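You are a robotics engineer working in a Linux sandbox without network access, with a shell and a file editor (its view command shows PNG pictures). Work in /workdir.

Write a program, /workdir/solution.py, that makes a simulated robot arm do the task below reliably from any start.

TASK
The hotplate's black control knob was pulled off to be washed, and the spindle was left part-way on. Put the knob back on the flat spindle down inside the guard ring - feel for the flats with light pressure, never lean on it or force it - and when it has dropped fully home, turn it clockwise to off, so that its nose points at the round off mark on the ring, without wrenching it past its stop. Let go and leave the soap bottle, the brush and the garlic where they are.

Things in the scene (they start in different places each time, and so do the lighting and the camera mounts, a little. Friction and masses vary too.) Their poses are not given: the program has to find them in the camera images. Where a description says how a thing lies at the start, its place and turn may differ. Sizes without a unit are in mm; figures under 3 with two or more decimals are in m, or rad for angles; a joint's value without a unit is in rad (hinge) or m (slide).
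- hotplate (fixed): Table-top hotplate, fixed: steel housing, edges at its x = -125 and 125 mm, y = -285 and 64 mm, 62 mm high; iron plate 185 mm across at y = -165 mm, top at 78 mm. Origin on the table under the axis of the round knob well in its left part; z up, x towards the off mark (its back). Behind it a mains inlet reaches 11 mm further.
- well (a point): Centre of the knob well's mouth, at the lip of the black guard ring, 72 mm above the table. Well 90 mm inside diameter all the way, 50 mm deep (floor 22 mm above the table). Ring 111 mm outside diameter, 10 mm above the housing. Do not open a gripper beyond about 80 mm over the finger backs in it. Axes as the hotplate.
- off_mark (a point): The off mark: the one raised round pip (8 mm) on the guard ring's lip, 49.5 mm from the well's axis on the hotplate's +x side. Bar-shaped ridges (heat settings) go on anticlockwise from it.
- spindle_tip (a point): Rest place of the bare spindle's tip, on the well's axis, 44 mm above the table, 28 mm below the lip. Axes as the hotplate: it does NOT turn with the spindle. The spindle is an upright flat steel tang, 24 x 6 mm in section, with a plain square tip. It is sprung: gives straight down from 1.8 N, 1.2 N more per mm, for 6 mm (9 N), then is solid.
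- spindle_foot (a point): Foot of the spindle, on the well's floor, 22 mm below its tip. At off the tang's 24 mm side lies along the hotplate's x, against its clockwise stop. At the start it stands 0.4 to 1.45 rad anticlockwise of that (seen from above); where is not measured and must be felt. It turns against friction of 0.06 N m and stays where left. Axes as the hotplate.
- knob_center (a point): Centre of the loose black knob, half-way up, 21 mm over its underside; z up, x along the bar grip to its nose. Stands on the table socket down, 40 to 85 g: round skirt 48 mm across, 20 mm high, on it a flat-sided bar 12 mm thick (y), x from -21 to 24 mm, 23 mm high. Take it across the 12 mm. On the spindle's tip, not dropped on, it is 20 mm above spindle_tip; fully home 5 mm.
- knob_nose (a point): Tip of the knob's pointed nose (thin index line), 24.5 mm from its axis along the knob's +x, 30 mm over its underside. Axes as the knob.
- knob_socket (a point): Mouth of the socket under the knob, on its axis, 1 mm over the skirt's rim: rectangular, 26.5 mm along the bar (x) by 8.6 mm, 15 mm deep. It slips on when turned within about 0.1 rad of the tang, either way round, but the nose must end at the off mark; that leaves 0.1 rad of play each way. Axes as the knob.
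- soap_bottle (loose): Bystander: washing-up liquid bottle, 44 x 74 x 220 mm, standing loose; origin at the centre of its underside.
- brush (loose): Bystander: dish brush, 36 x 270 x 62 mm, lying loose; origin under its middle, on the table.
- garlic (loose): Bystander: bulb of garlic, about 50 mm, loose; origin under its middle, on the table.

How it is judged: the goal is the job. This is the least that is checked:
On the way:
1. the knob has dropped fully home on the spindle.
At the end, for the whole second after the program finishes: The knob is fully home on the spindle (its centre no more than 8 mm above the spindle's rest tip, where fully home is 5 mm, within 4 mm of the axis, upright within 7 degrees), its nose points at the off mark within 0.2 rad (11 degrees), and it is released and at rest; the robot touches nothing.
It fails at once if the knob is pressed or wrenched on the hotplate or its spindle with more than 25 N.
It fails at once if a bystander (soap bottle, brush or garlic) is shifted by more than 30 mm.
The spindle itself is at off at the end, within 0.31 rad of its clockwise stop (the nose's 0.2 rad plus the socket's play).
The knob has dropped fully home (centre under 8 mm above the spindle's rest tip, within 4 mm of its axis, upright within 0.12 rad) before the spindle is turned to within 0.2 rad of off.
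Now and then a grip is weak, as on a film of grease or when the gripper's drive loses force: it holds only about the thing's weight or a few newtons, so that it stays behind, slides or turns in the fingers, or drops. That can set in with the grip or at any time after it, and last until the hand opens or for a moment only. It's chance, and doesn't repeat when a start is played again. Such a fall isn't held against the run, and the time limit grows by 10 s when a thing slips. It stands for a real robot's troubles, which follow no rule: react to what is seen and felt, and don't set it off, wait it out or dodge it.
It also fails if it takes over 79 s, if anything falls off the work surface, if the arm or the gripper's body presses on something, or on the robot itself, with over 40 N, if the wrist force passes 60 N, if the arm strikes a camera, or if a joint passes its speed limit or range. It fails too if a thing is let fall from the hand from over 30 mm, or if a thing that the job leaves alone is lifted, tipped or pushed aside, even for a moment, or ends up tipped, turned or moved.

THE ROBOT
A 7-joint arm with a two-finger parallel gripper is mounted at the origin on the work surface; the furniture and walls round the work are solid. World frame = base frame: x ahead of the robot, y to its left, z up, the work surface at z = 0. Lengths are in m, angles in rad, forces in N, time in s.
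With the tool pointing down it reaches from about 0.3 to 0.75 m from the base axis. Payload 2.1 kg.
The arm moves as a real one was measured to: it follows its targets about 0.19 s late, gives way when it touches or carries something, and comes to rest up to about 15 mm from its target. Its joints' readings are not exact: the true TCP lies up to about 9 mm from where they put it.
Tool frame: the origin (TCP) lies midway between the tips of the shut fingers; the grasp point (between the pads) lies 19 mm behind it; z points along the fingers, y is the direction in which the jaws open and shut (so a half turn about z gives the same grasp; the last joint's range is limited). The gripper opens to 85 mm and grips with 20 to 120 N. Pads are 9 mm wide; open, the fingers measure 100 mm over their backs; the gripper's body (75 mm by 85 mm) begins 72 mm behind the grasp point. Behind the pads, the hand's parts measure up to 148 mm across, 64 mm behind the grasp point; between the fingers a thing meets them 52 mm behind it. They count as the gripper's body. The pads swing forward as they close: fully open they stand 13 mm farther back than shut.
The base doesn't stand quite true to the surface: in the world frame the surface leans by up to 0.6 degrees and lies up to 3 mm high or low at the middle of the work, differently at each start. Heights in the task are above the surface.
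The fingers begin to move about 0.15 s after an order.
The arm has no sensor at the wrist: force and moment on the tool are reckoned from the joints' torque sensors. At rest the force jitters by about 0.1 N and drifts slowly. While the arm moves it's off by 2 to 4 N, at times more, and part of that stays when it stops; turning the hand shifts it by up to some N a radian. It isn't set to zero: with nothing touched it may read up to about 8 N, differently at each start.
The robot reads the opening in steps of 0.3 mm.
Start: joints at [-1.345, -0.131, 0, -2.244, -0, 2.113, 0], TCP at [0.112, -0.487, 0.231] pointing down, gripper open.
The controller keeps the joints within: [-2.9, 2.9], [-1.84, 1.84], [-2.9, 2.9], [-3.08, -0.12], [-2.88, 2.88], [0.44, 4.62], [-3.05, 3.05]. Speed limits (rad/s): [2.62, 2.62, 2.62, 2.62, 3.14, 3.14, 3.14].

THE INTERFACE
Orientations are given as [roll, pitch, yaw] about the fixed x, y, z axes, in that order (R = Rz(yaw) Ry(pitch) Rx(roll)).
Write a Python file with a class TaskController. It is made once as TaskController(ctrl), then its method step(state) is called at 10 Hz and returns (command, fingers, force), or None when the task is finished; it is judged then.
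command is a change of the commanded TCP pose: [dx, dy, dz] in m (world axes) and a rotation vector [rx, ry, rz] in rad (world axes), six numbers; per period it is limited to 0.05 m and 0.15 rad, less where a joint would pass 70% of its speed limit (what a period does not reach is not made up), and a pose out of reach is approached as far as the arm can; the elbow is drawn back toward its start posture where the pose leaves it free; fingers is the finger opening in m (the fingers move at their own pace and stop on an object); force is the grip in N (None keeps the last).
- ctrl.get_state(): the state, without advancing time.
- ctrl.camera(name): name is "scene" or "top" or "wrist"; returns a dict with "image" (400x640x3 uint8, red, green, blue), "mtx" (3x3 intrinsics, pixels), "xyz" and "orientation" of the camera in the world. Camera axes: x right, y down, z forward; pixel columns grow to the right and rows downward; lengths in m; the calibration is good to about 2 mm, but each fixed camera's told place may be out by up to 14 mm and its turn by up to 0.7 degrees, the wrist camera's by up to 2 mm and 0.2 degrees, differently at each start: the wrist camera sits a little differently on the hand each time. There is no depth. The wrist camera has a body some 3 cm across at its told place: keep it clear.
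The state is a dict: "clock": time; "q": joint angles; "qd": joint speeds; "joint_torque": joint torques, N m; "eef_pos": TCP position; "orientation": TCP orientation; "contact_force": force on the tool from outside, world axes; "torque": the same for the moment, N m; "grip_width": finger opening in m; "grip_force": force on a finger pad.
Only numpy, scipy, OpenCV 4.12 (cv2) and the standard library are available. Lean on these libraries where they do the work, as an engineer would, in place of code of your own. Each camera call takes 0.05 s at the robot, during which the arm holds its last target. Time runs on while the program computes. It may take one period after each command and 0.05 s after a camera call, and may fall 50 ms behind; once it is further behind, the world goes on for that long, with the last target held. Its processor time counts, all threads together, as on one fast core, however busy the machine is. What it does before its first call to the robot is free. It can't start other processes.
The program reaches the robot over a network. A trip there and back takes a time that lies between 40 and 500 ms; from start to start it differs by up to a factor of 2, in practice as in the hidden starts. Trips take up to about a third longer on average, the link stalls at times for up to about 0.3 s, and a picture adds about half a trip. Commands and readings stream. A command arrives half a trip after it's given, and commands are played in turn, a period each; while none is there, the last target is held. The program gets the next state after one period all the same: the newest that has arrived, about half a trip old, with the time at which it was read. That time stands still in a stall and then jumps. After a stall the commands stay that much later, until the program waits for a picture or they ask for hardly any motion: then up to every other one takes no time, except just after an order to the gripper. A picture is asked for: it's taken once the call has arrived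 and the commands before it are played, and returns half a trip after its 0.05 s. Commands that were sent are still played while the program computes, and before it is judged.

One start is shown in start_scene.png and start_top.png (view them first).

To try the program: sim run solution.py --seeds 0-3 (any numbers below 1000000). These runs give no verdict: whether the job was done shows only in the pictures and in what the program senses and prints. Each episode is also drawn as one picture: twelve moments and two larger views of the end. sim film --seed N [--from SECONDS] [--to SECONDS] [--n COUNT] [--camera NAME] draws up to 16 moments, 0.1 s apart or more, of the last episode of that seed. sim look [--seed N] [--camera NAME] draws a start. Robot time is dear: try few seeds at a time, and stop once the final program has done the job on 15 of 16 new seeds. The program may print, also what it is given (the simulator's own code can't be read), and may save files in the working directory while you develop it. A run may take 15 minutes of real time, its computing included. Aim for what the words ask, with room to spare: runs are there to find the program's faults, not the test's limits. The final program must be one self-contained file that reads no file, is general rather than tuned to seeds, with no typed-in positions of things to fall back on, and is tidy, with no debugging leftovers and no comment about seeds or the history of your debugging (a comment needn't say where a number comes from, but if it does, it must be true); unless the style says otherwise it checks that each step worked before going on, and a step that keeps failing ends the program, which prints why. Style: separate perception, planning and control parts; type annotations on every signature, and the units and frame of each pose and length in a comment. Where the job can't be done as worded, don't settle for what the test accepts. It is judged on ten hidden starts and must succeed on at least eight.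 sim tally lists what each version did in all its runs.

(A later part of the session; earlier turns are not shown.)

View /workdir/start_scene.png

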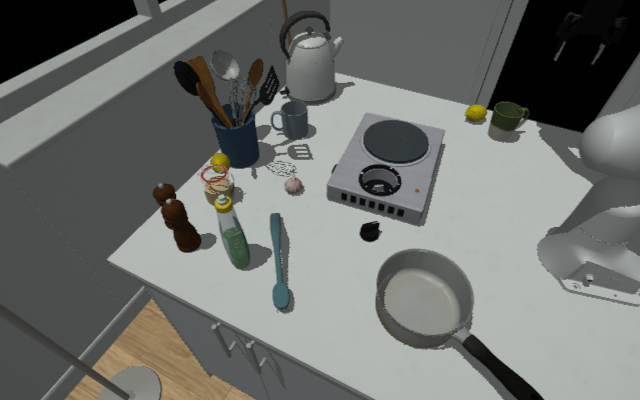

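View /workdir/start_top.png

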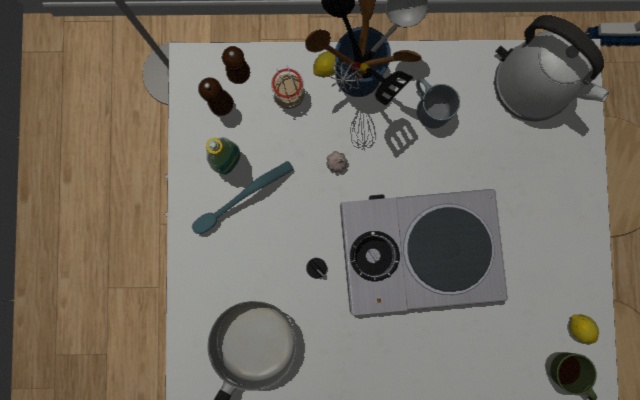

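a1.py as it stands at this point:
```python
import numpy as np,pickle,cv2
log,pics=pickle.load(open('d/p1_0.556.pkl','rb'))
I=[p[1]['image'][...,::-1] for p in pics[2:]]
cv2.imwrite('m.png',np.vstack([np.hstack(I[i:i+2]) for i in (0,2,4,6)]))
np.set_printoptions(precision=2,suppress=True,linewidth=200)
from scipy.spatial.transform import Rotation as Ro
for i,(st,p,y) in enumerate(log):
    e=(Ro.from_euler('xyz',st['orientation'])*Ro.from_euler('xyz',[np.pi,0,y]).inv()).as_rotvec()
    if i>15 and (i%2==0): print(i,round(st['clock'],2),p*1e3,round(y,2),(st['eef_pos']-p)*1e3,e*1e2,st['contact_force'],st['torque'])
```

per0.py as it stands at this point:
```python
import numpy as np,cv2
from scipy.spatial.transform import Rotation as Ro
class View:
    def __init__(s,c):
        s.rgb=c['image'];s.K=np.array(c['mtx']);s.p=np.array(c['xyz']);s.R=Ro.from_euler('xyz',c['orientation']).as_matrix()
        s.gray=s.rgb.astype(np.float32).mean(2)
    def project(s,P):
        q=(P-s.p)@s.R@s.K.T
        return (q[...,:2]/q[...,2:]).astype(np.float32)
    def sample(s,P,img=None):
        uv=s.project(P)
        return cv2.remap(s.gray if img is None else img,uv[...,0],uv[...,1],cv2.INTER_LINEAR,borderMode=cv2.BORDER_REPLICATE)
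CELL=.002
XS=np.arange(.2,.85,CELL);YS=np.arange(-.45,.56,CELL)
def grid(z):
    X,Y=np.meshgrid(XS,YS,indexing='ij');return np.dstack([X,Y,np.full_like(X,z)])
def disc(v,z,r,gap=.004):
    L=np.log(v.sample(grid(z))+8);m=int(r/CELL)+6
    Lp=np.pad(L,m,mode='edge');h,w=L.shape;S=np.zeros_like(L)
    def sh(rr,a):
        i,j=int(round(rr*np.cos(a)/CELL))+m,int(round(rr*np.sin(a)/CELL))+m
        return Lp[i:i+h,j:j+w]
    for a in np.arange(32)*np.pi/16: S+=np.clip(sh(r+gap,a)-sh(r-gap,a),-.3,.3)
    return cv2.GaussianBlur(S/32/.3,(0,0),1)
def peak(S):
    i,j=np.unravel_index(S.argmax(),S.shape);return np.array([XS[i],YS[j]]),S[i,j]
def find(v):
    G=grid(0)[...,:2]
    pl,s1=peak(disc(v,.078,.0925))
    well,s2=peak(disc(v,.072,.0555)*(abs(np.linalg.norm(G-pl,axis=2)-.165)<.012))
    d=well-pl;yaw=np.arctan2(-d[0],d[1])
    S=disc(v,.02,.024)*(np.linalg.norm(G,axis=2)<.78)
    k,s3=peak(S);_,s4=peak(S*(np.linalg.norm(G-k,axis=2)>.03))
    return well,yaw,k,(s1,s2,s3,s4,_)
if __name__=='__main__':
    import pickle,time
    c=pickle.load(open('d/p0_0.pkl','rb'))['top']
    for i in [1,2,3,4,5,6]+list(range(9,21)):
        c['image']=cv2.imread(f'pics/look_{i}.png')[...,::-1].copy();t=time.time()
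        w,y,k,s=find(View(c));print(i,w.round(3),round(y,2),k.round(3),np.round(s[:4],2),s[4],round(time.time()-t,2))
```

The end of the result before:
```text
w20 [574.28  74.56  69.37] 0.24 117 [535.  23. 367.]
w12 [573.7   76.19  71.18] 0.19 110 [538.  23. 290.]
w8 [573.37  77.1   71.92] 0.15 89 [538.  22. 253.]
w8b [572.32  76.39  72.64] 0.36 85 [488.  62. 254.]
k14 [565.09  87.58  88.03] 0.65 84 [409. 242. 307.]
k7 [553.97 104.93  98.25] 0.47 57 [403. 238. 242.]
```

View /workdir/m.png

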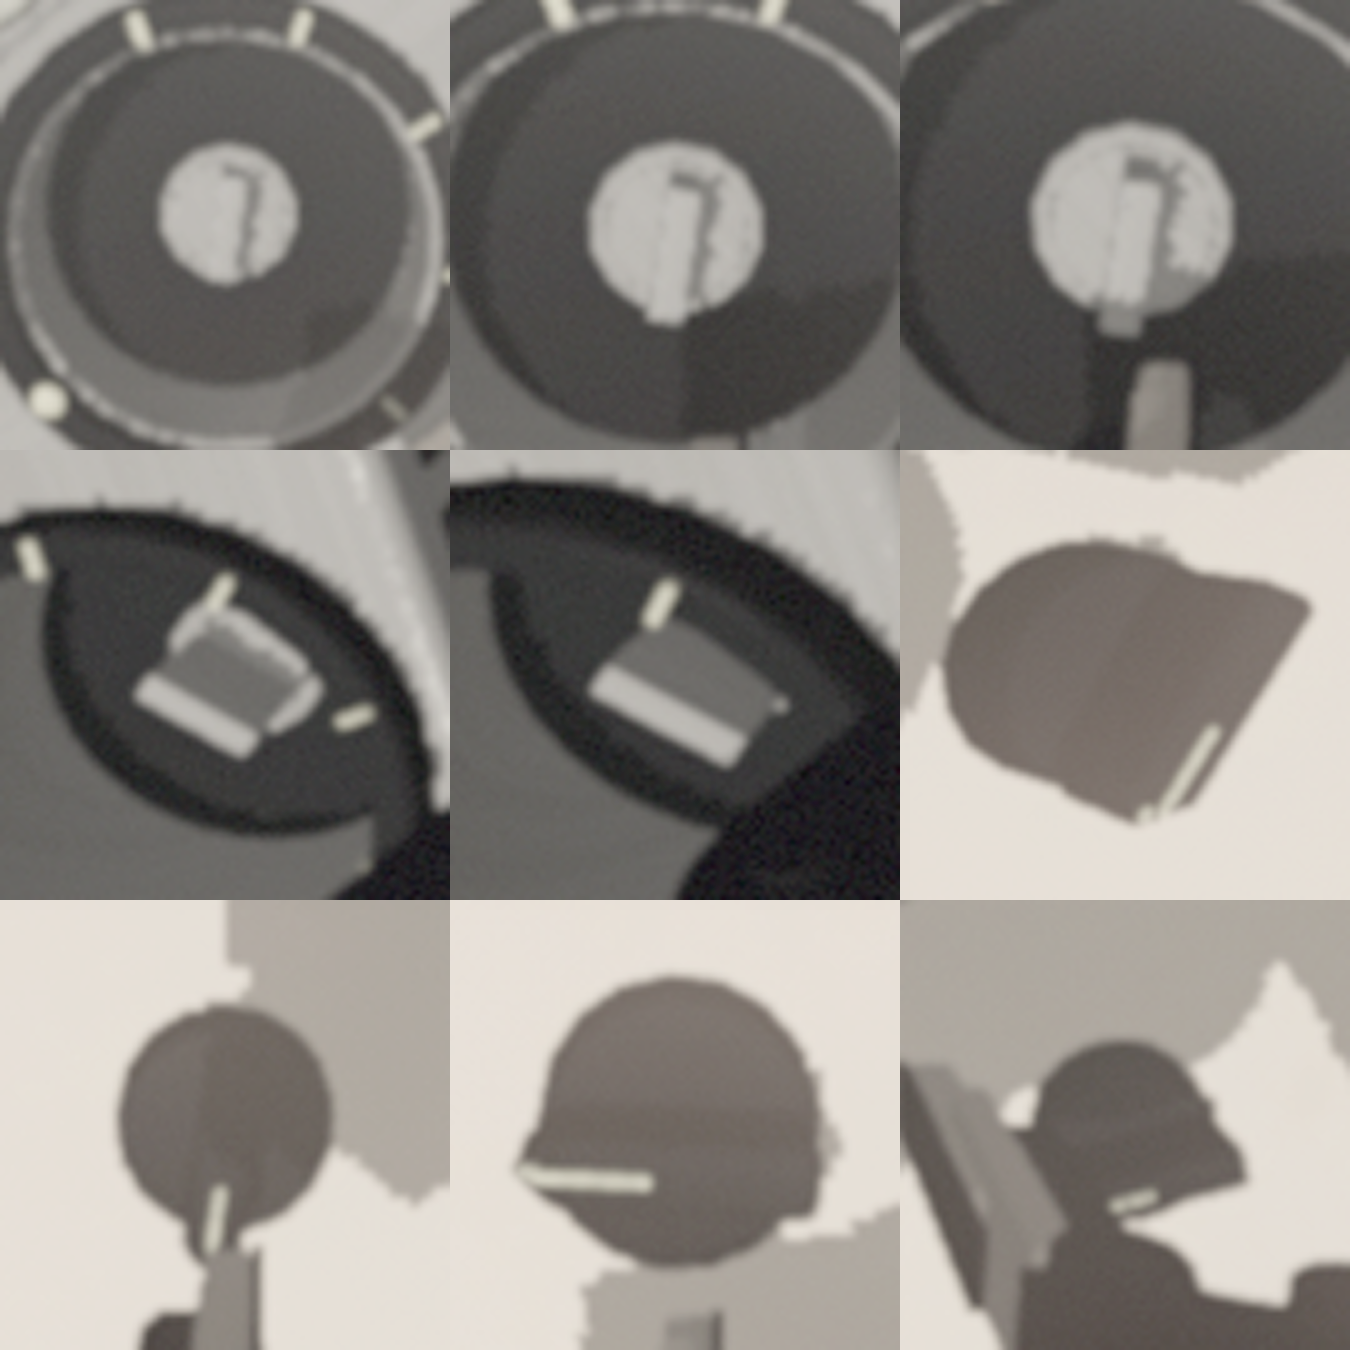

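```bash
cd /workdir; cat > kin.py <<'E'
import numpy as np
from scipy.spatial.transform import Rotation as Ro
DH=[(0,.333,0),(0,0,-np.pi/2),(0,.316,np.pi/2),(.0825,0,np.pi/2),(-.0825,.384,-np.pi/2),(0,0,np.pi/2),(.088,0,np.pi/2)]
def frames(q):
    T=np.eye(4);o=[]
    for (a,d,al),t in zip(DH,q):
        c,s,ca,sa=np.cos(t),np.sin(t),np.cos(al),np.sin(al)
        T=T@np.array([[c,-s,0,a],[s*ca,c*ca,-sa,-d*sa],[s*sa,c*sa,ca,d*ca],[0,0,0,1]]);o.append(T)
    return o
def jac(q,p):
    return np.array([np.r_[np.cross(T[:3,2],p-T[:3,3]),T[:3,2]] for T in frames(q)]).T
E
cat > a3.py <<'E'
from kin import *;import pickle
import matplotlib;matplotlib.use('Agg');import matplotlib.pyplot as plt
log,pics=pickle.load(open('d/p1_0.556.pkl','rb'))
for i in (0,100,300):
    st=log[i][0];T=frames(st['q'])[-1];print(T[:3,:3].T@(st['eef_pos']-T[:3,3]),Ro.from_matrix(T[:3,:3].T@Ro.from_euler('xyz',st['orientation']).as_matrix()).as_rotvec())
E=[];Q=[];QD=[]
for i in range(30,len(log)):
    st=log[i][0];_,p,y=log[i-2]
    e=np.r_[p-st['eef_pos'],(Ro.from_euler('xyz',[np.pi,0,y])*Ro.from_euler('xyz',st['orientation']).inv()).as_rotvec()]
    E.append(np.linalg.pinv(jac(st['q'],st['eef_pos']))@e);Q.append(st['q']);QD.append(st['qd'])
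E,Q,QD=map(np.array,(E,Q,QD))
f,a=plt.subplots(7,3,figsize=(18,16))
for j in range(7):
    a[j,0].plot(Q[:,j]);a[j,1].plot(E[:,j]);a[j,1].plot(QD[:,j]*.2);a[j,1].set_ylim(-.03,.03);a[j,1].grid();a[j,2].plot(QD[:,j],E[:,j],'.-',lw=.3);a[j,2].axis([-.08,.08,-.04,.04]);a[j,2].grid()
plt.tight_layout();plt.savefig('m.png',dpi=80)
E
python3 a3.py
```

View /workdir/m.png

```text
Traceback (most recent call last):
  File "/workdir/a3.py", line 2, in <module>
    import matplotlib;matplotlib.use('Agg');import matplotlib.pyplot as plt
    ^^^^^^^^^^^^^^^^^
ModuleNotFoundError: No module named 'matplotlib'
```

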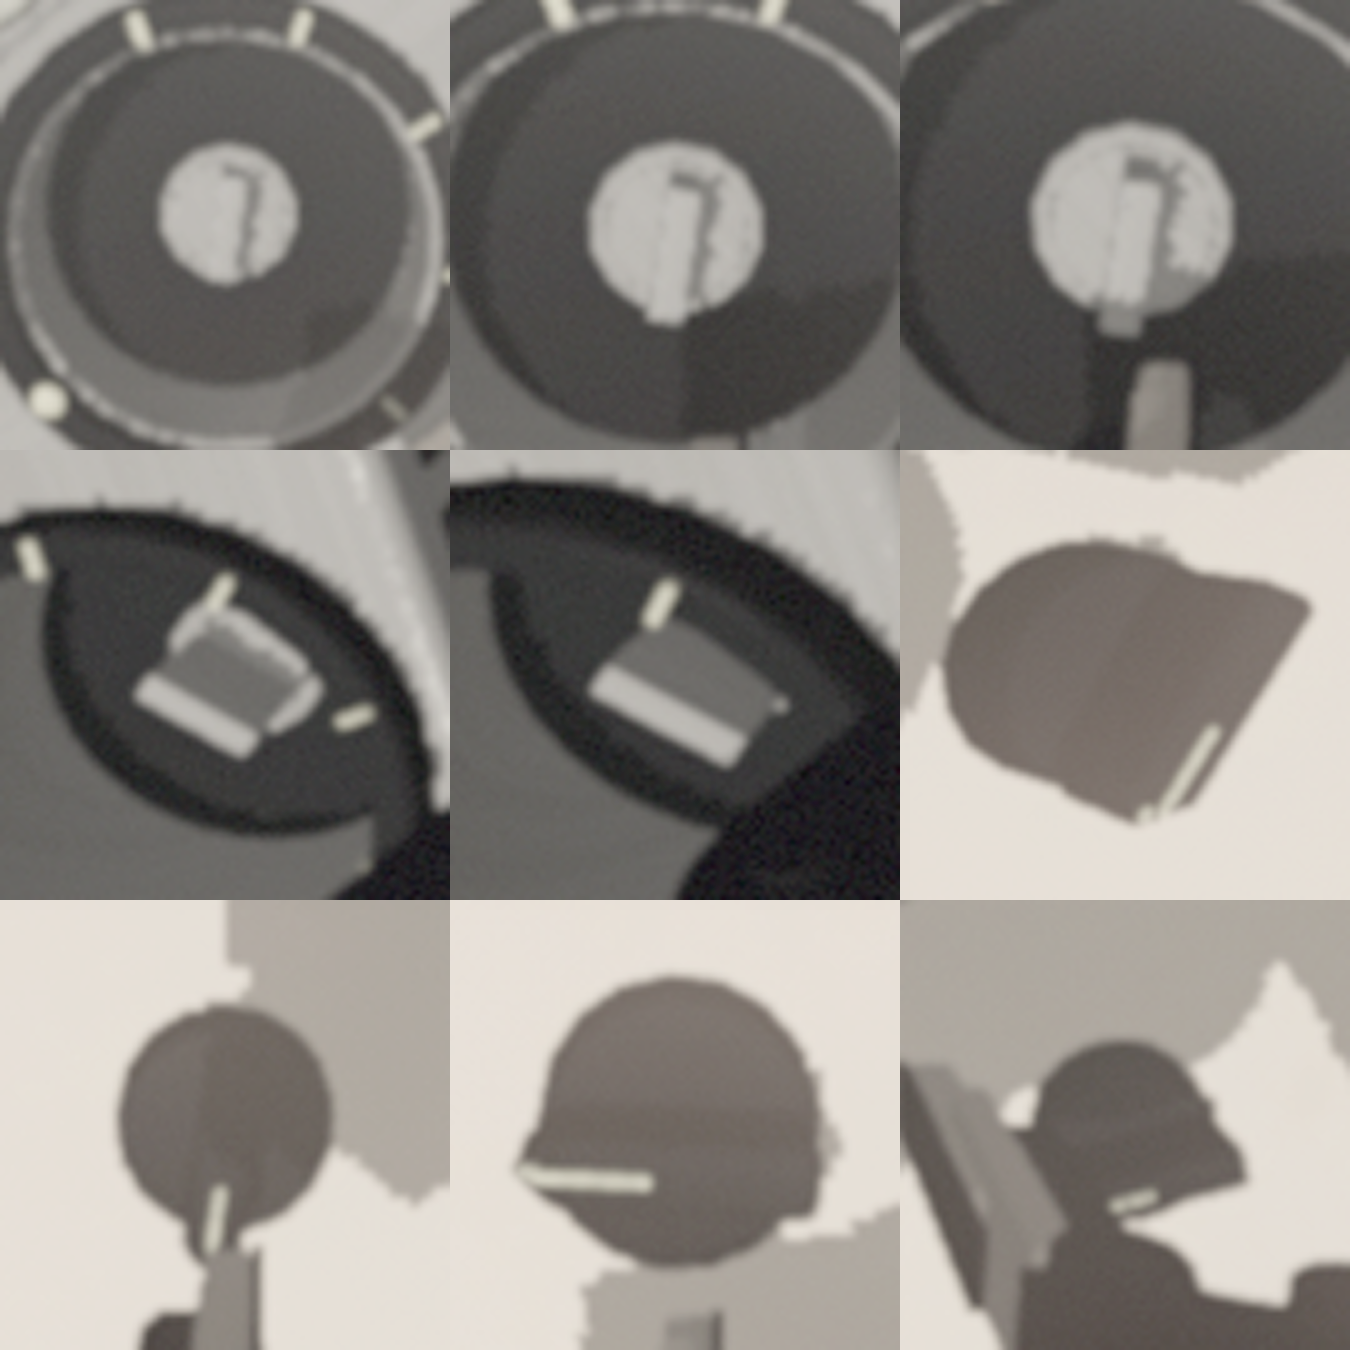

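```bash
cd /workdir; cat > plot.py <<'E'
import numpy as np,cv2
COL=[(200,0,0),(0,140,0),(0,0,220),(0,140,200),(150,0,150)]
def panel(x,ys,title='',lim=None,w=700,h=200):
    im=np.full((h,w,3),255,'u1');ys=np.atleast_2d(ys);lo,hi=lim or (np.nanmin(ys),np.nanmax(ys)+1e-9)
    X=lambda v:45+(v-x.min())/(np.ptp(x)+1e-9)*(w-50);Y=lambda v:h-15-(np.clip(v,lo,hi)-lo)/(hi-lo)*(h-25)
    for v in np.linspace(lo,hi,5): cv2.line(im,(45,int(Y(v))),(w,int(Y(v))),(210,)*3);cv2.putText(im,'%.3g'%v,(0,int(Y(v))+4),0,.38,(0,0,0))
    st=max(1,int(np.ptp(x)/14))
    for v in np.arange(np.ceil(x.min()),x.max(),st): cv2.line(im,(int(X(v)),0),(int(X(v)),h-15),(225,)*3);cv2.putText(im,'%d'%v,(int(X(v))-5,h-3),0,.38,(0,0,0))
    for y,c in zip(ys,COL): cv2.polylines(im,[np.c_[X(x),Y(y)].astype('i4')],False,c,1,cv2.LINE_AA)
    cv2.putText(im,title,(50,14),0,.5,(0,0,0));return im
E
sed -i '/matplotlib/d;/^f,a=/,$d' a3.py; cat >> a3.py <<'E'
from plot import *
t=np.array([l[0]['clock'] for l in log[30:]])
cv2.imwrite('m.png',np.vstack([np.hstack([panel(t,Q[:,j],f'q{j+1}'),panel(t,[E[:,j],E[:,j]-.25*QD[:,j],QD[:,j]*.25],'e, e-lag, lag',(-.03,.03))]) for j in range(7)]))
E
python3 a3.py
```

View /workdir/m.png

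```text
[-4.14051472e-17 -7.30209769e-16  2.98426000e-01] [ 2.31894631e-15 -2.19072510e-16 -1.01467339e-16]
[ 5.49615028e-16 -2.78504978e-16  2.98426000e-01] [1.23701212e-15 1.36775996e-15 3.26778880e-16]
[-4.95435035e-16 -4.98884153e-16  2.98426000e-01] [ 1.31481991e-15 -1.36512468e-15  4.72954051e-16]
```

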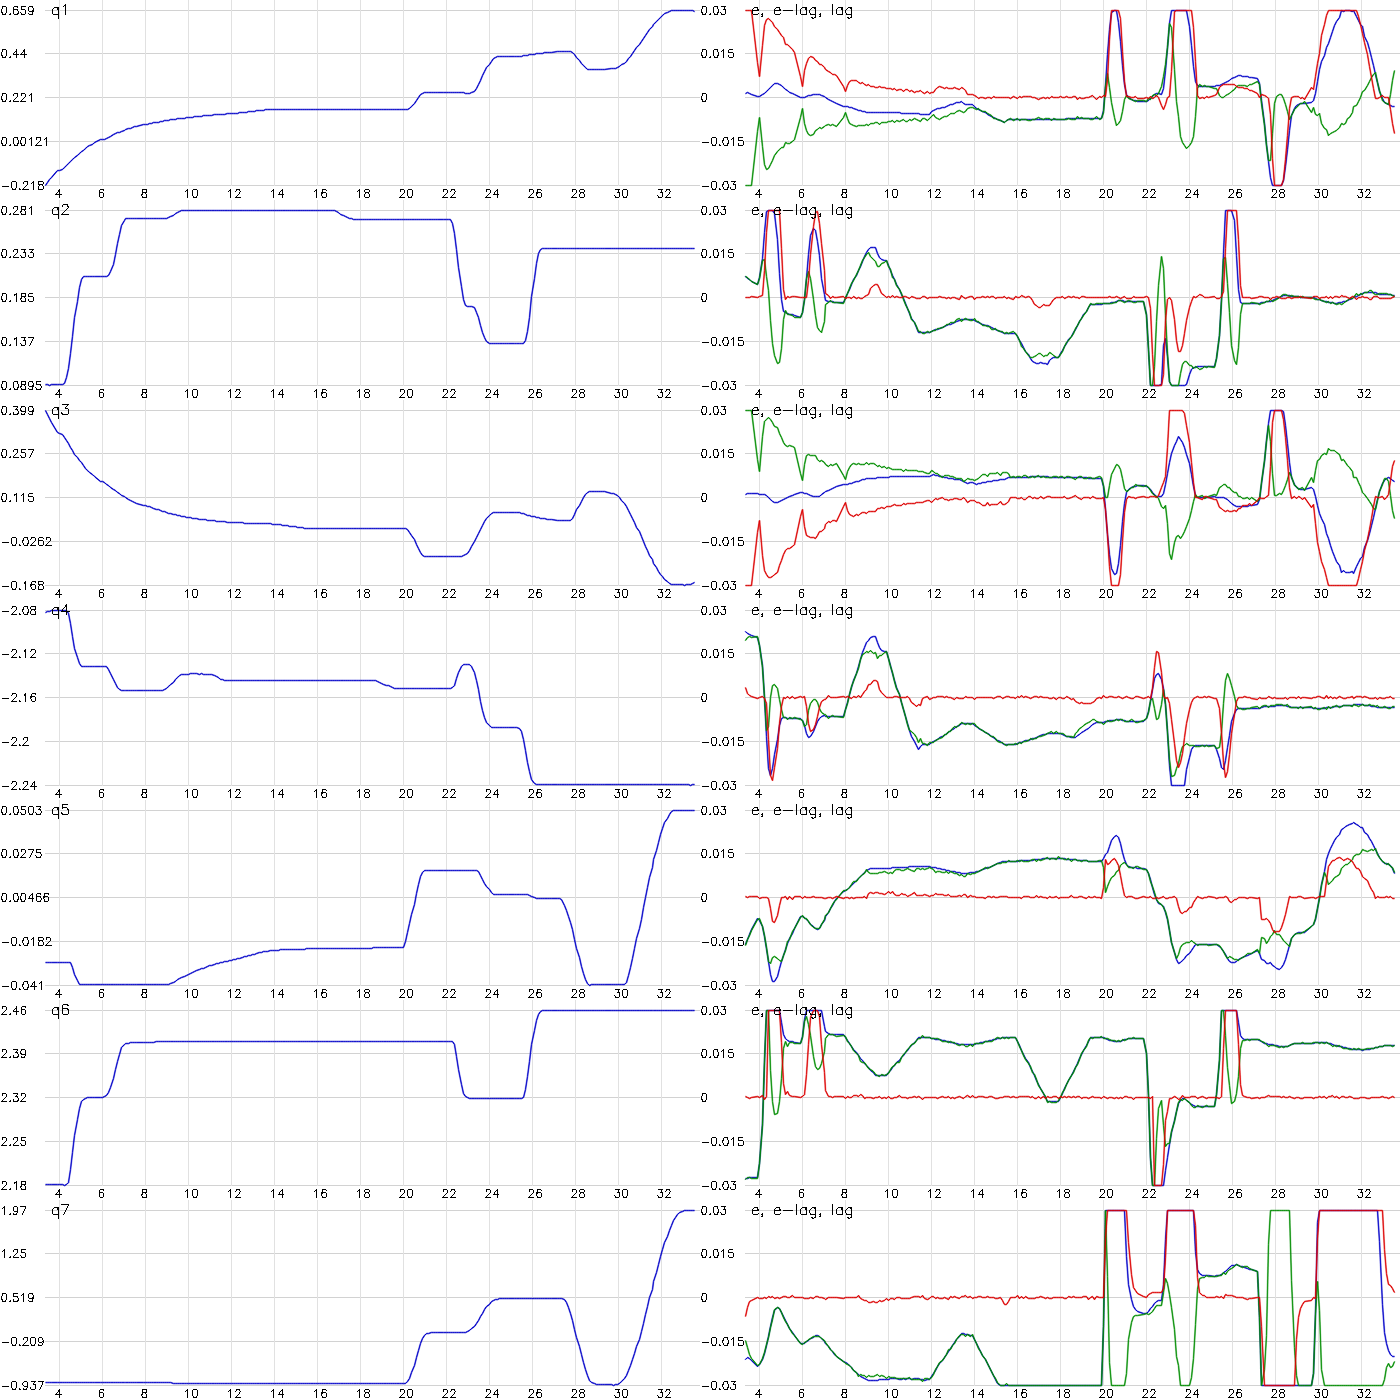

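```bash
cd /workdir; cat > p2.py <<'E'
import numpy as np,pickle
class TaskController:
    def __init__(s, ctrl):
        s.c=ctrl; s.g=s.run(); s.log=[]; s.A=np.zeros(6); s.n=0; s.last=np.zeros(6);s.per=1
    def step(s, st):
        s.st=st
        d=next(s.g,None)
        if d is None:
            pickle.dump(s.log,open('d/p2.pkl','wb'));return None
        s.n+=1;o=s.A*(-1)**(s.n//s.per);d=d+o-s.last;s.last=o
        s.log.append((st,s.p.copy(),s.yaw,o))
        return d,.03,40
    def go(s,p,yaw,T,hold=0):
        p0,y0=s.p.copy(),s.yaw;n=int(T*10)
        for i in range(1,n+1):
            u=.5-.5*np.cos(np.pi*i/n)
            q=p0+(np.array(p)-p0)*u;y=y0+(yaw-y0)*u
            d=np.r_[q-s.p,0,0,y-s.yaw];s.p,s.yaw=q,y
            yield d
        for i in range(int(hold*10)): yield np.zeros(6)
    def run(s):
        s.p=s.st['eef_pos'].copy();s.yaw=s.st['orientation'][2]
        yield from s.go([.5,0,.12],.5,2.8,1)
        for A,per in ((.004,1),(.008,1),(.004,2)):
            s.A=np.array([A,A*.3,A,0,0,0]);s.per=per
            yield from s.go(s.p,.5,.1,1)
            for e in ([2,2,0],[-2,-2,0],[0,0,-2],[0,0,2]):
                yield from s.go(s.p+np.array(e)*1e-3,.5,.1,1.3)
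        yield np.zeros(6)
E
sim run p2.py --seeds 2; cat > a4.py <<'E'
import pickle;from plot import *
L=pickle.load(open('d/p2.pkl','rb'))[33:]
t=np.array([l[0]['clock'] for l in L]);P=np.array([l[0]['eef_pos'] for l in L]);G=np.array([l[1] for l in L]);F=np.array([l[0]['contact_force'] for l in L]);Q=np.array([l[0]['q'] for l in L])
cv2.imwrite('m.png',np.vstack([panel(t,[(P[:,j]-G[0,j])*1e3,(G[:,j]-G[0,j])*1e3],'xyz'[j],w=1400,h=250) for j in range(3)]+[panel(t,F.T,'F',w=1400),panel(t,(Q-Q[-1]).T[[1,3,4,5]],'q2456',w=1400)]))
E
python3 a4.py
```

View /workdir/m.png

```text
seed 2: ran (25.4 s)
  peaks (forces smoothed over 0.04 s; joint_speed as a share of its limit): {'wrist_N': 1.22, 'joint_speed': 0.24}
seed 2 drawn, picture: /workdir/pics/film_3_2.png
1 run
```

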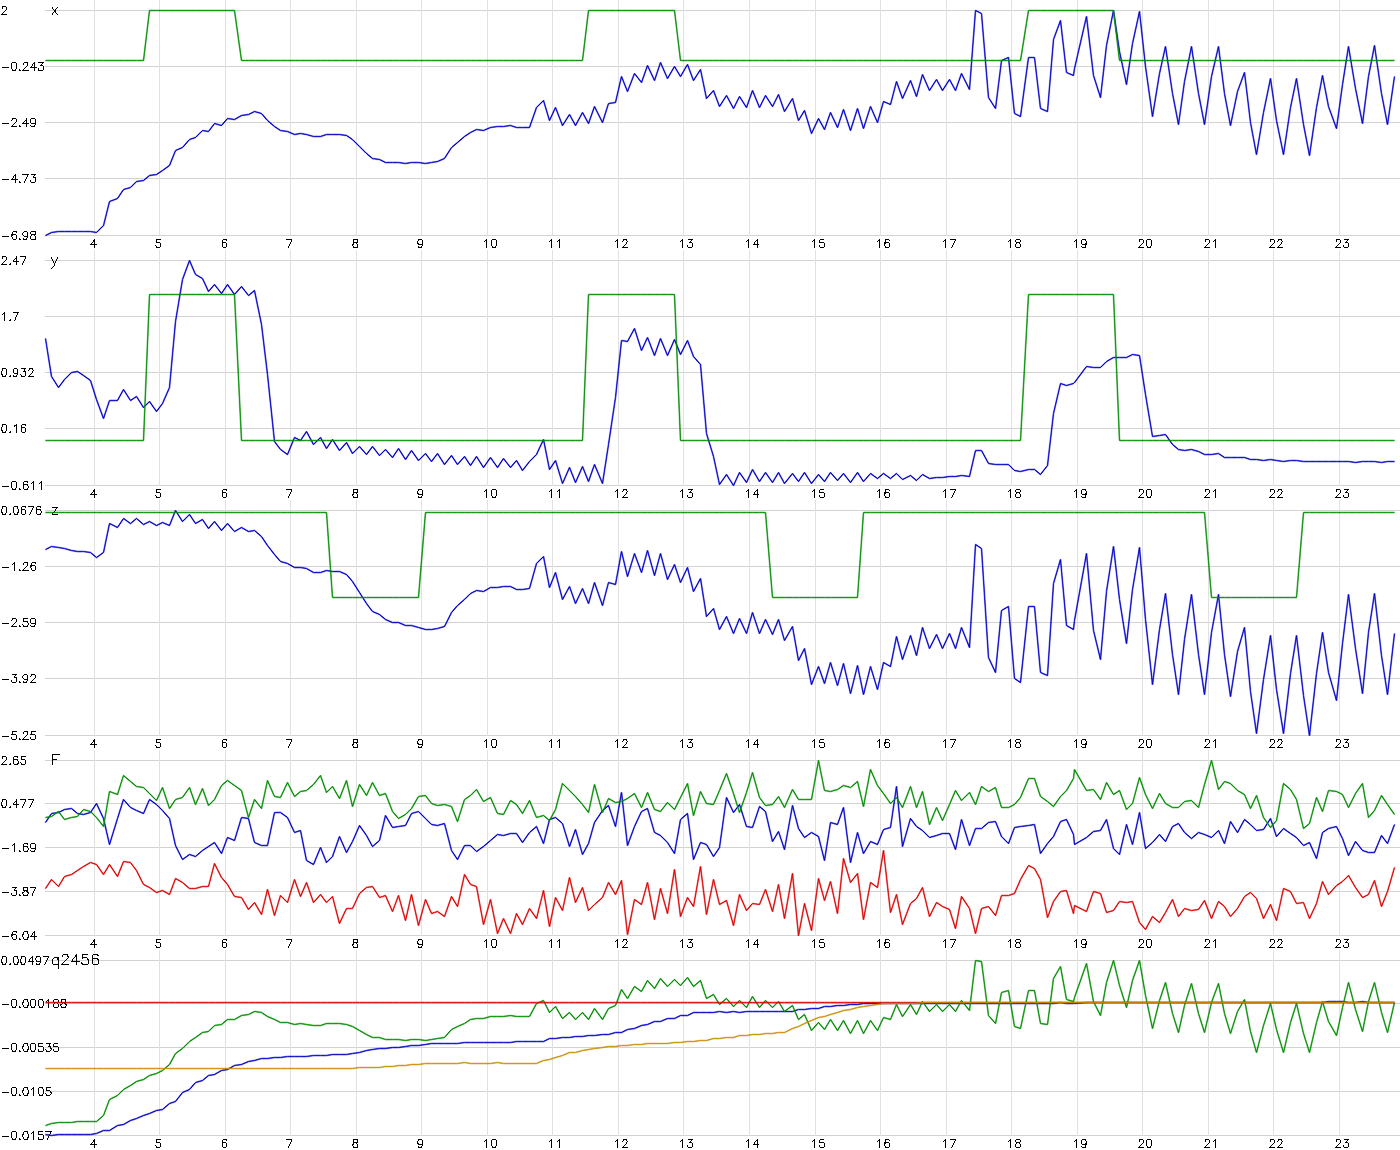

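```bash
cd /workdir; cat > a5.py <<'E'
import pickle
from per0 import *
from scipy.optimize import least_squares
from scipy.ndimage import gaussian_filter1d
np.set_printoptions(precision=2,suppress=True,linewidth=200)
log,pics=pickle.load(open('d/p1_0.556.pkl','rb'))
V={n:View(c) for n,c,s in pics}
def edges(v,c,prof,span,sign,arc):
    a=np.arange(120)*np.pi/60;D=np.c_[np.cos(a),np.sin(a),0*a]
    t=(v.p-c)[:2];D=D[D[:,:2]@t/np.linalg.norm(t)>arc]
    P=c+D[:,None]*prof[None,:,:1]+np.c_[0*prof,prof[:,1]][None]
    flat=v.p+(P-v.p)*((c[2]-v.p[2])/(P[...,2:]-v.p[2]))
    k=np.einsum('aij,aj->ai',flat,D).argmax(1);i=np.arange(len(D));P=P[i,k]
    s=np.linspace(-span-.001,span+.001,41);ds=s[1]-s[0]
    I=v.sample(P[:,None]+D[:,None]*s[None,:,None])
    g=sign*gaussian_filter1d(I,.0004/ds,axis=1,order=1,mode='nearest')
    m=g[:,2:-2].argmax(1)+2;y0,y1,y2=g[i,m-1],g[i,m],g[i,m+1]
    ok=(y1>.3*np.percentile(y1,75))&(y1>=y0)&(y1>=y2)
    o=.5*(y0-y2)/(y0-2*y1+y2-1e-9)
    E=P+D*(s[m]+o*ds)[:,None];return (E-v.p)[ok],prof[k][ok]
def fit(vs,c,prof,sign=1,arc=-2,freer=False,spans=(.006,.003,.0015)):
    prof=np.array(prof)/1e3;x=np.r_[c,0] if freer else np.array(c)
    for sp in spans:
        Es=[(v,*edges(v,x[:3],prof+[x[3] if freer else 0,0],sp,sign,arc)) for v in vs];r0=x[3] if freer else 0
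        def f(x): return np.concatenate([np.linalg.norm((v.p+d*((x[2]+p[:,1]-v.p[2])/d[:,2])[:,None])[:,:2]-x[:2],axis=1)-p[:,0]-(x[3]-r0 if freer else 0) for v,d,p in Es])*1e3
        r=least_squares(f,x,loss='cauchy',f_scale=.3,x_scale=1e-3);x=r.x
    return x*1e3,np.median(abs(r.fun)).round(2),len(r.fun)
if __name__=='__main__':
  for prof in ([(55.5,0),(55.5,-10)],[(54.5,0),(55.5,-1),(55.5,-10)]):
    for n in ('w20','w12','w8','w8b','k14','k7'): print(n,fit([V[n]],[.573,.077,.072],prof))
    print(fit([V[n] for n in ('w20','w12','w8','k14')],[.573,.077,.072],prof,freer=True))
  print('hub')
  for n in ('w20','w12','w8'): print(n,fit([V[n]],[.573,.077,.025],[(16,0)],-1))
  print(fit([V[n] for n in ('w20','w12','w8','w8b')],[.573,.077,.025],[(16,0)],-1,freer=True))
  print('knob')
  for prof in ([(24,0),(24,19)],[(24,0),(22,19)],[(24,0)]):
    for n in ('k14','k7','k7b','k7c','w8b'): print(n,fit([V[n]],[.495,.24,0],prof,arc=-.3,spans=(.01,.006,.003,.0015)))
    print(fit([V[n] for n in ('k14','k7','w8b')],[.495,.24,0],prof,arc=-.3,freer=True))
E
python3 a5.py
```

```text
w20 (array([574.37,  74.65,  69.31]), np.float64(0.14), 117)
w12 (array([573.79,  76.3 ,  71.06]), np.float64(0.12), 108)
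w8 (array([573.48,  77.22,  71.87]), np.float64(0.1), 89)
w8b (array([573.27,  76.43,  72.07]), np.float64(0.17), 86)
k14 (array([575.71,  73.09,  73.79]), np.float64(0.22), 91)
k7 (array([574.61,  75.46,  75.88]), np.float64(0.31), 58)
(array([572.84,  74.96,  76.68,  -1.37]), np.float64(0.46), 405)
w20 (array([574.36,  74.63,  70.35]), np.float64(0.14), 117)
w12 (array([573.78,  76.29,  72.08]), np.float64(0.13), 108)
w8 (array([573.46,  77.21,  72.9 ]), np.float64(0.11), 89)
w8b (array([573.19,  76.43,  73.11]), np.float64(0.14), 86)
k14 (array([574.79,  74.2 ,  75.76]), np.float64(0.21), 91)
k7 (array([573.49,  76.79,  77.61]), np.float64(0.23), 59)
(array([572.79,  74.88,  77.91,  -1.43]), np.float64(0.5), 404)
hub
w20 (array([572.73,  71.45,  42.34]), np.float64(0.12), 120)
w12 (array([572.57,  73.53,  37.45]), np.float64(0.09), 120)
w8 (array([572.42,  74.7 ,  34.78]), np.float64(0.1), 120)
(array([574.21,  76.08,  24.68,   0.84]), np.float64(0.35), 461)
knob
k14 (array([500.96, 236.55, -15.74]), np.float64(0.21), 71)
k7 (array([500.16, 238.16, -10.54]), np.float64(0.17), 71)
k7b (array([496.57, 240.8 ,  -1.78]), np.float64(0.14), 71)
k7c (array([496.  , 234.38, -10.98]), np.float64(0.15), 72)
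w8b (array([495.5 , 241.6 ,  -3.87]), np.float64(0.15), 72)
(array([495.69, 237.08,   1.3 ,  -1.29]), np.float64(0.37), 214)
k14 (array([498.15, 236.72,  -0.44]), np.float64(0.14), 71)
k7 (array([496.74, 238.13,   2.42]), np.float64(0.2), 71)
k7b (array([496.21, 239.86,   5.62]), np.float64(0.19), 70)
k7c (array([494.4 , 237.77,   2.03]), np.float64(0.22), 72)
w8b (array([495.3 , 239.51,  -0.18]), np.float64(0.15), 69)
(array([495.76, 237.46,   2.19,  -0.68]), np.float64(0.5), 213)
k14 (array([497.9 , 236.76,   0.96]), np.float64(0.17), 71)
k7 (array([497.06, 238.1 ,   1.22]), np.float64(0.21), 71)
k7b (array([496.19, 239.76,   6.35]), np.float64(0.18), 70)
k7c (array([494.47, 237.68,   1.7 ]), np.float64(0.24), 72)
w8b (array([495.1 , 237.5 ,   3.29]), np.float64(0.22), 72)
(array([495.8 , 237.52,   1.97,  -0.73]), np.float64(0.49), 213)
```

```bash
cd /workdir; cat > a6.py <<'E'
from a5 import *
def line(im,p,q):
    p,q=np.array(p,float),np.array(q,float);d=(q-p)/np.linalg.norm(q-p);n=np.array([-d[1],d[0]])
    t=np.linspace(0,1,200);s=np.linspace(-6,6,97);U=(p+(q-p)*t[:,None])[:,None]+s[None,:,None]*n;U=U.astype('f4')
    I=cv2.remap(im,U[...,0],U[...,1],cv2.INTER_CUBIC);g=abs(gaussian_filter1d(I,6,axis=1,order=1,mode='nearest'));o=s[g.argmax(1)]
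    o-=np.polyval(np.polyfit(t,o,1),t);print(np.median(o.reshape(10,20),1))
    return I
w=View(pickle.load(open('d/p0_0.pkl','rb'))['wrist'])
I=line(w.gray,(3,150),(636,275));print(I[30,::6], I[60,::6])
line(V['w8b'].gray,(3,58),(410,61))
line(V['k14'].gray,(571,3),(514,290))
print(V['k14'].K,V['top'].K)
for c in ('w20','w12','w8'): 
    v=V[c];r=(np.array([.573,.076,.074])-v.p)@v.R;print(r*1e3)
E
python3 a6.py
```

```text
[-3.27 -1.48  0.53  2.16  3.33  3.72  2.77 -0.4  -0.8  -2.55]
[194.71 195.18 195.33 195.27 194.97 195.64 196.26 195.61 194.18 186.07 172.41 159.56 154.67 153.13 153.53 153.38 151.69] [196.3  196.6  196.48 196.05 196.5  196.76 196.51 196.02 196.13 196.95 196.56 194.59 188.39 175.73 163.76 158.67 158.24]
[-0.39 -0.04  0.29  0.4   0.69 -0.75 -0.49 -0.22  0.01  0.2 ]
[-0.01 -0.07  0.1  -0.04  0.1   0.   -0.1   0.   -0.02  0.04]
[[282.43   0.   318.27]
 [  0.   282.43 198.18]
 [  0.     0.     1.  ]] [[606.27   0.   318.68]
 [  0.   606.27 202.5 ]
 [  0.     0.     1.  ]]
[ -7.73 -17.53 299.59]
[-11.     6.41 224.91]
[ -9.31  17.35 188.62]
```

```bash
cd /workdir; sed -i 's/s.gray=s.rgb.astype(np.float32).mean(2)/s.gray=(255*(s.rgb.astype(np.float32)\/255)**2.2).mean(2)/' per0.py; python3 a5.py; python3 - <<'E'
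import pickle,numpy as np
log,pics=pickle.load(open('/workdir/d/p1_0.556.pkl','rb'))
im=[p for p in pics if p[0]=='k7b'][0][1]['image'];print(im[160:176,310,1],im[185,275:292,1])
im=[p for p in pics if p[0]=='w8'][0][1]['image'];print(im[215,214:232,1])
E
```

```text
w20 (array([574.09,  74.3 ,  71.64]), np.float64(0.13), 111)
w12 (array([573.63,  76.03,  72.43]), np.float64(0.13), 93)
w8 (array([573.33,  76.98,  72.96]), np.float64(0.11), 76)
w8b (array([572.86,  76.34,  73.21]), np.float64(0.12), 80)
k14 (array([573.54,  75.64,  76.83]), np.float64(0.28), 91)
k7 (array([571.97,  79.1 ,  78.89]), np.float64(0.27), 56)
(array([572.92,  75.08,  76.19,  -0.88]), np.float64(0.5), 373)
w20 (array([574.09,  74.3 ,  72.63]), np.float64(0.12), 112)
w12 (array([573.63,  76.02,  73.42]), np.float64(0.13), 94)
w8 (array([573.32,  76.96,  73.94]), np.float64(0.1), 76)
w8b (array([572.76,  76.34,  74.28]), np.float64(0.12), 80)
k14 (array([572.7 ,  76.68,  78.77]), np.float64(0.23), 91)
k7 (array([570.73,  80.63,  80.83]), np.float64(0.23), 57)
(array([573.02,  75.23,  76.51,  -0.72]), np.float64(0.52), 372)
hub
w20 (array([573.75,  72.94,  32.8 ]), np.float64(0.14), 120)
w12 (array([573.43,  74.83,  30.98]), np.float64(0.11), 120)
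w8 (array([573.23,  75.97,  29.63]), np.float64(0.1), 120)
(array([574.23,  76.12,  24.41,   0.44]), np.float64(0.35), 454)
knob
k14 (array([499.16, 236.59,  -8.87]), np.float64(0.16), 71)
k7 (array([498.73, 238.09,  -6.55]), np.float64(0.15), 71)
k7b (array([496.37, 239.36,   6.74]), np.float64(0.17), 71)
k7c (array([495.15, 236.12,  -7.03]), np.float64(0.24), 72)
w8b (array([495.34, 238.58,   0.54]), np.float64(0.17), 72)
(array([495.65, 237.02,   1.48,  -0.92]), np.float64(0.38), 214)
k14 (array([496.52, 236.77,   5.53]), np.float64(0.19), 71)
k7 (array([495.4 , 238.11,   6.01]), np.float64(0.16), 71)
k7b (array([496.11, 239.16,   8.35]), np.float64(0.21), 69)
k7c (array([493.91, 238.93,   5.22]), np.float64(0.24), 72)
w8b (array([495.18, 236.96,   3.45]), np.float64(0.16), 70)
(array([495.76, 237.4 ,   2.42,  -0.26]), np.float64(0.52), 213)
k14 (array([496.33, 236.8 ,   6.58]), np.float64(0.23), 71)
k7 (array([495.48, 238.09,   5.71]), np.float64(0.2), 71)
k7b (array([496.09, 239.05,   9.18]), np.float64(0.22), 70)
k7c (array([493.77, 239.22,   6.32]), np.float64(0.38), 72)
w8b (array([494.96, 234.72,   7.38]), np.float64(0.26), 72)
(array([495.79, 237.46,   2.09,  -0.35]), np.float64(0.49), 210)
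[214 214 214 214 213 208 185 135  90  82  82  84  84  83  87  85] [214 213 214 214 214 214 213 212 198 163 110  77  76  78  78  79  81]
[165 167 165 164 164 163 160 142  99  56  43  39  39  41  42  40  41  42]
```

```bash
cd /workdir; mkdir -p looks; time (for s in $(seq 1 70); do f=$(sim look --seed $s --camera top | sed 's/picture: //'); mv $f looks/t$s.png; done); sim look --seed 9;  python3 -c "
import cv2,numpy as np
I=[cv2.imread(f'looks/t{i}.png')[100:340,150:350] for i in range(19,68)]
cv2.imwrite('m.png',np.vstack([np.hstack(I[i:i+7]) for i in range(0,49,7)]))"
```

View /workdir/m.png

```text
picture: /workdir/pics/look_91.png

real	2m25.315s
user	0m2.008s
sys	0m0.554s
```

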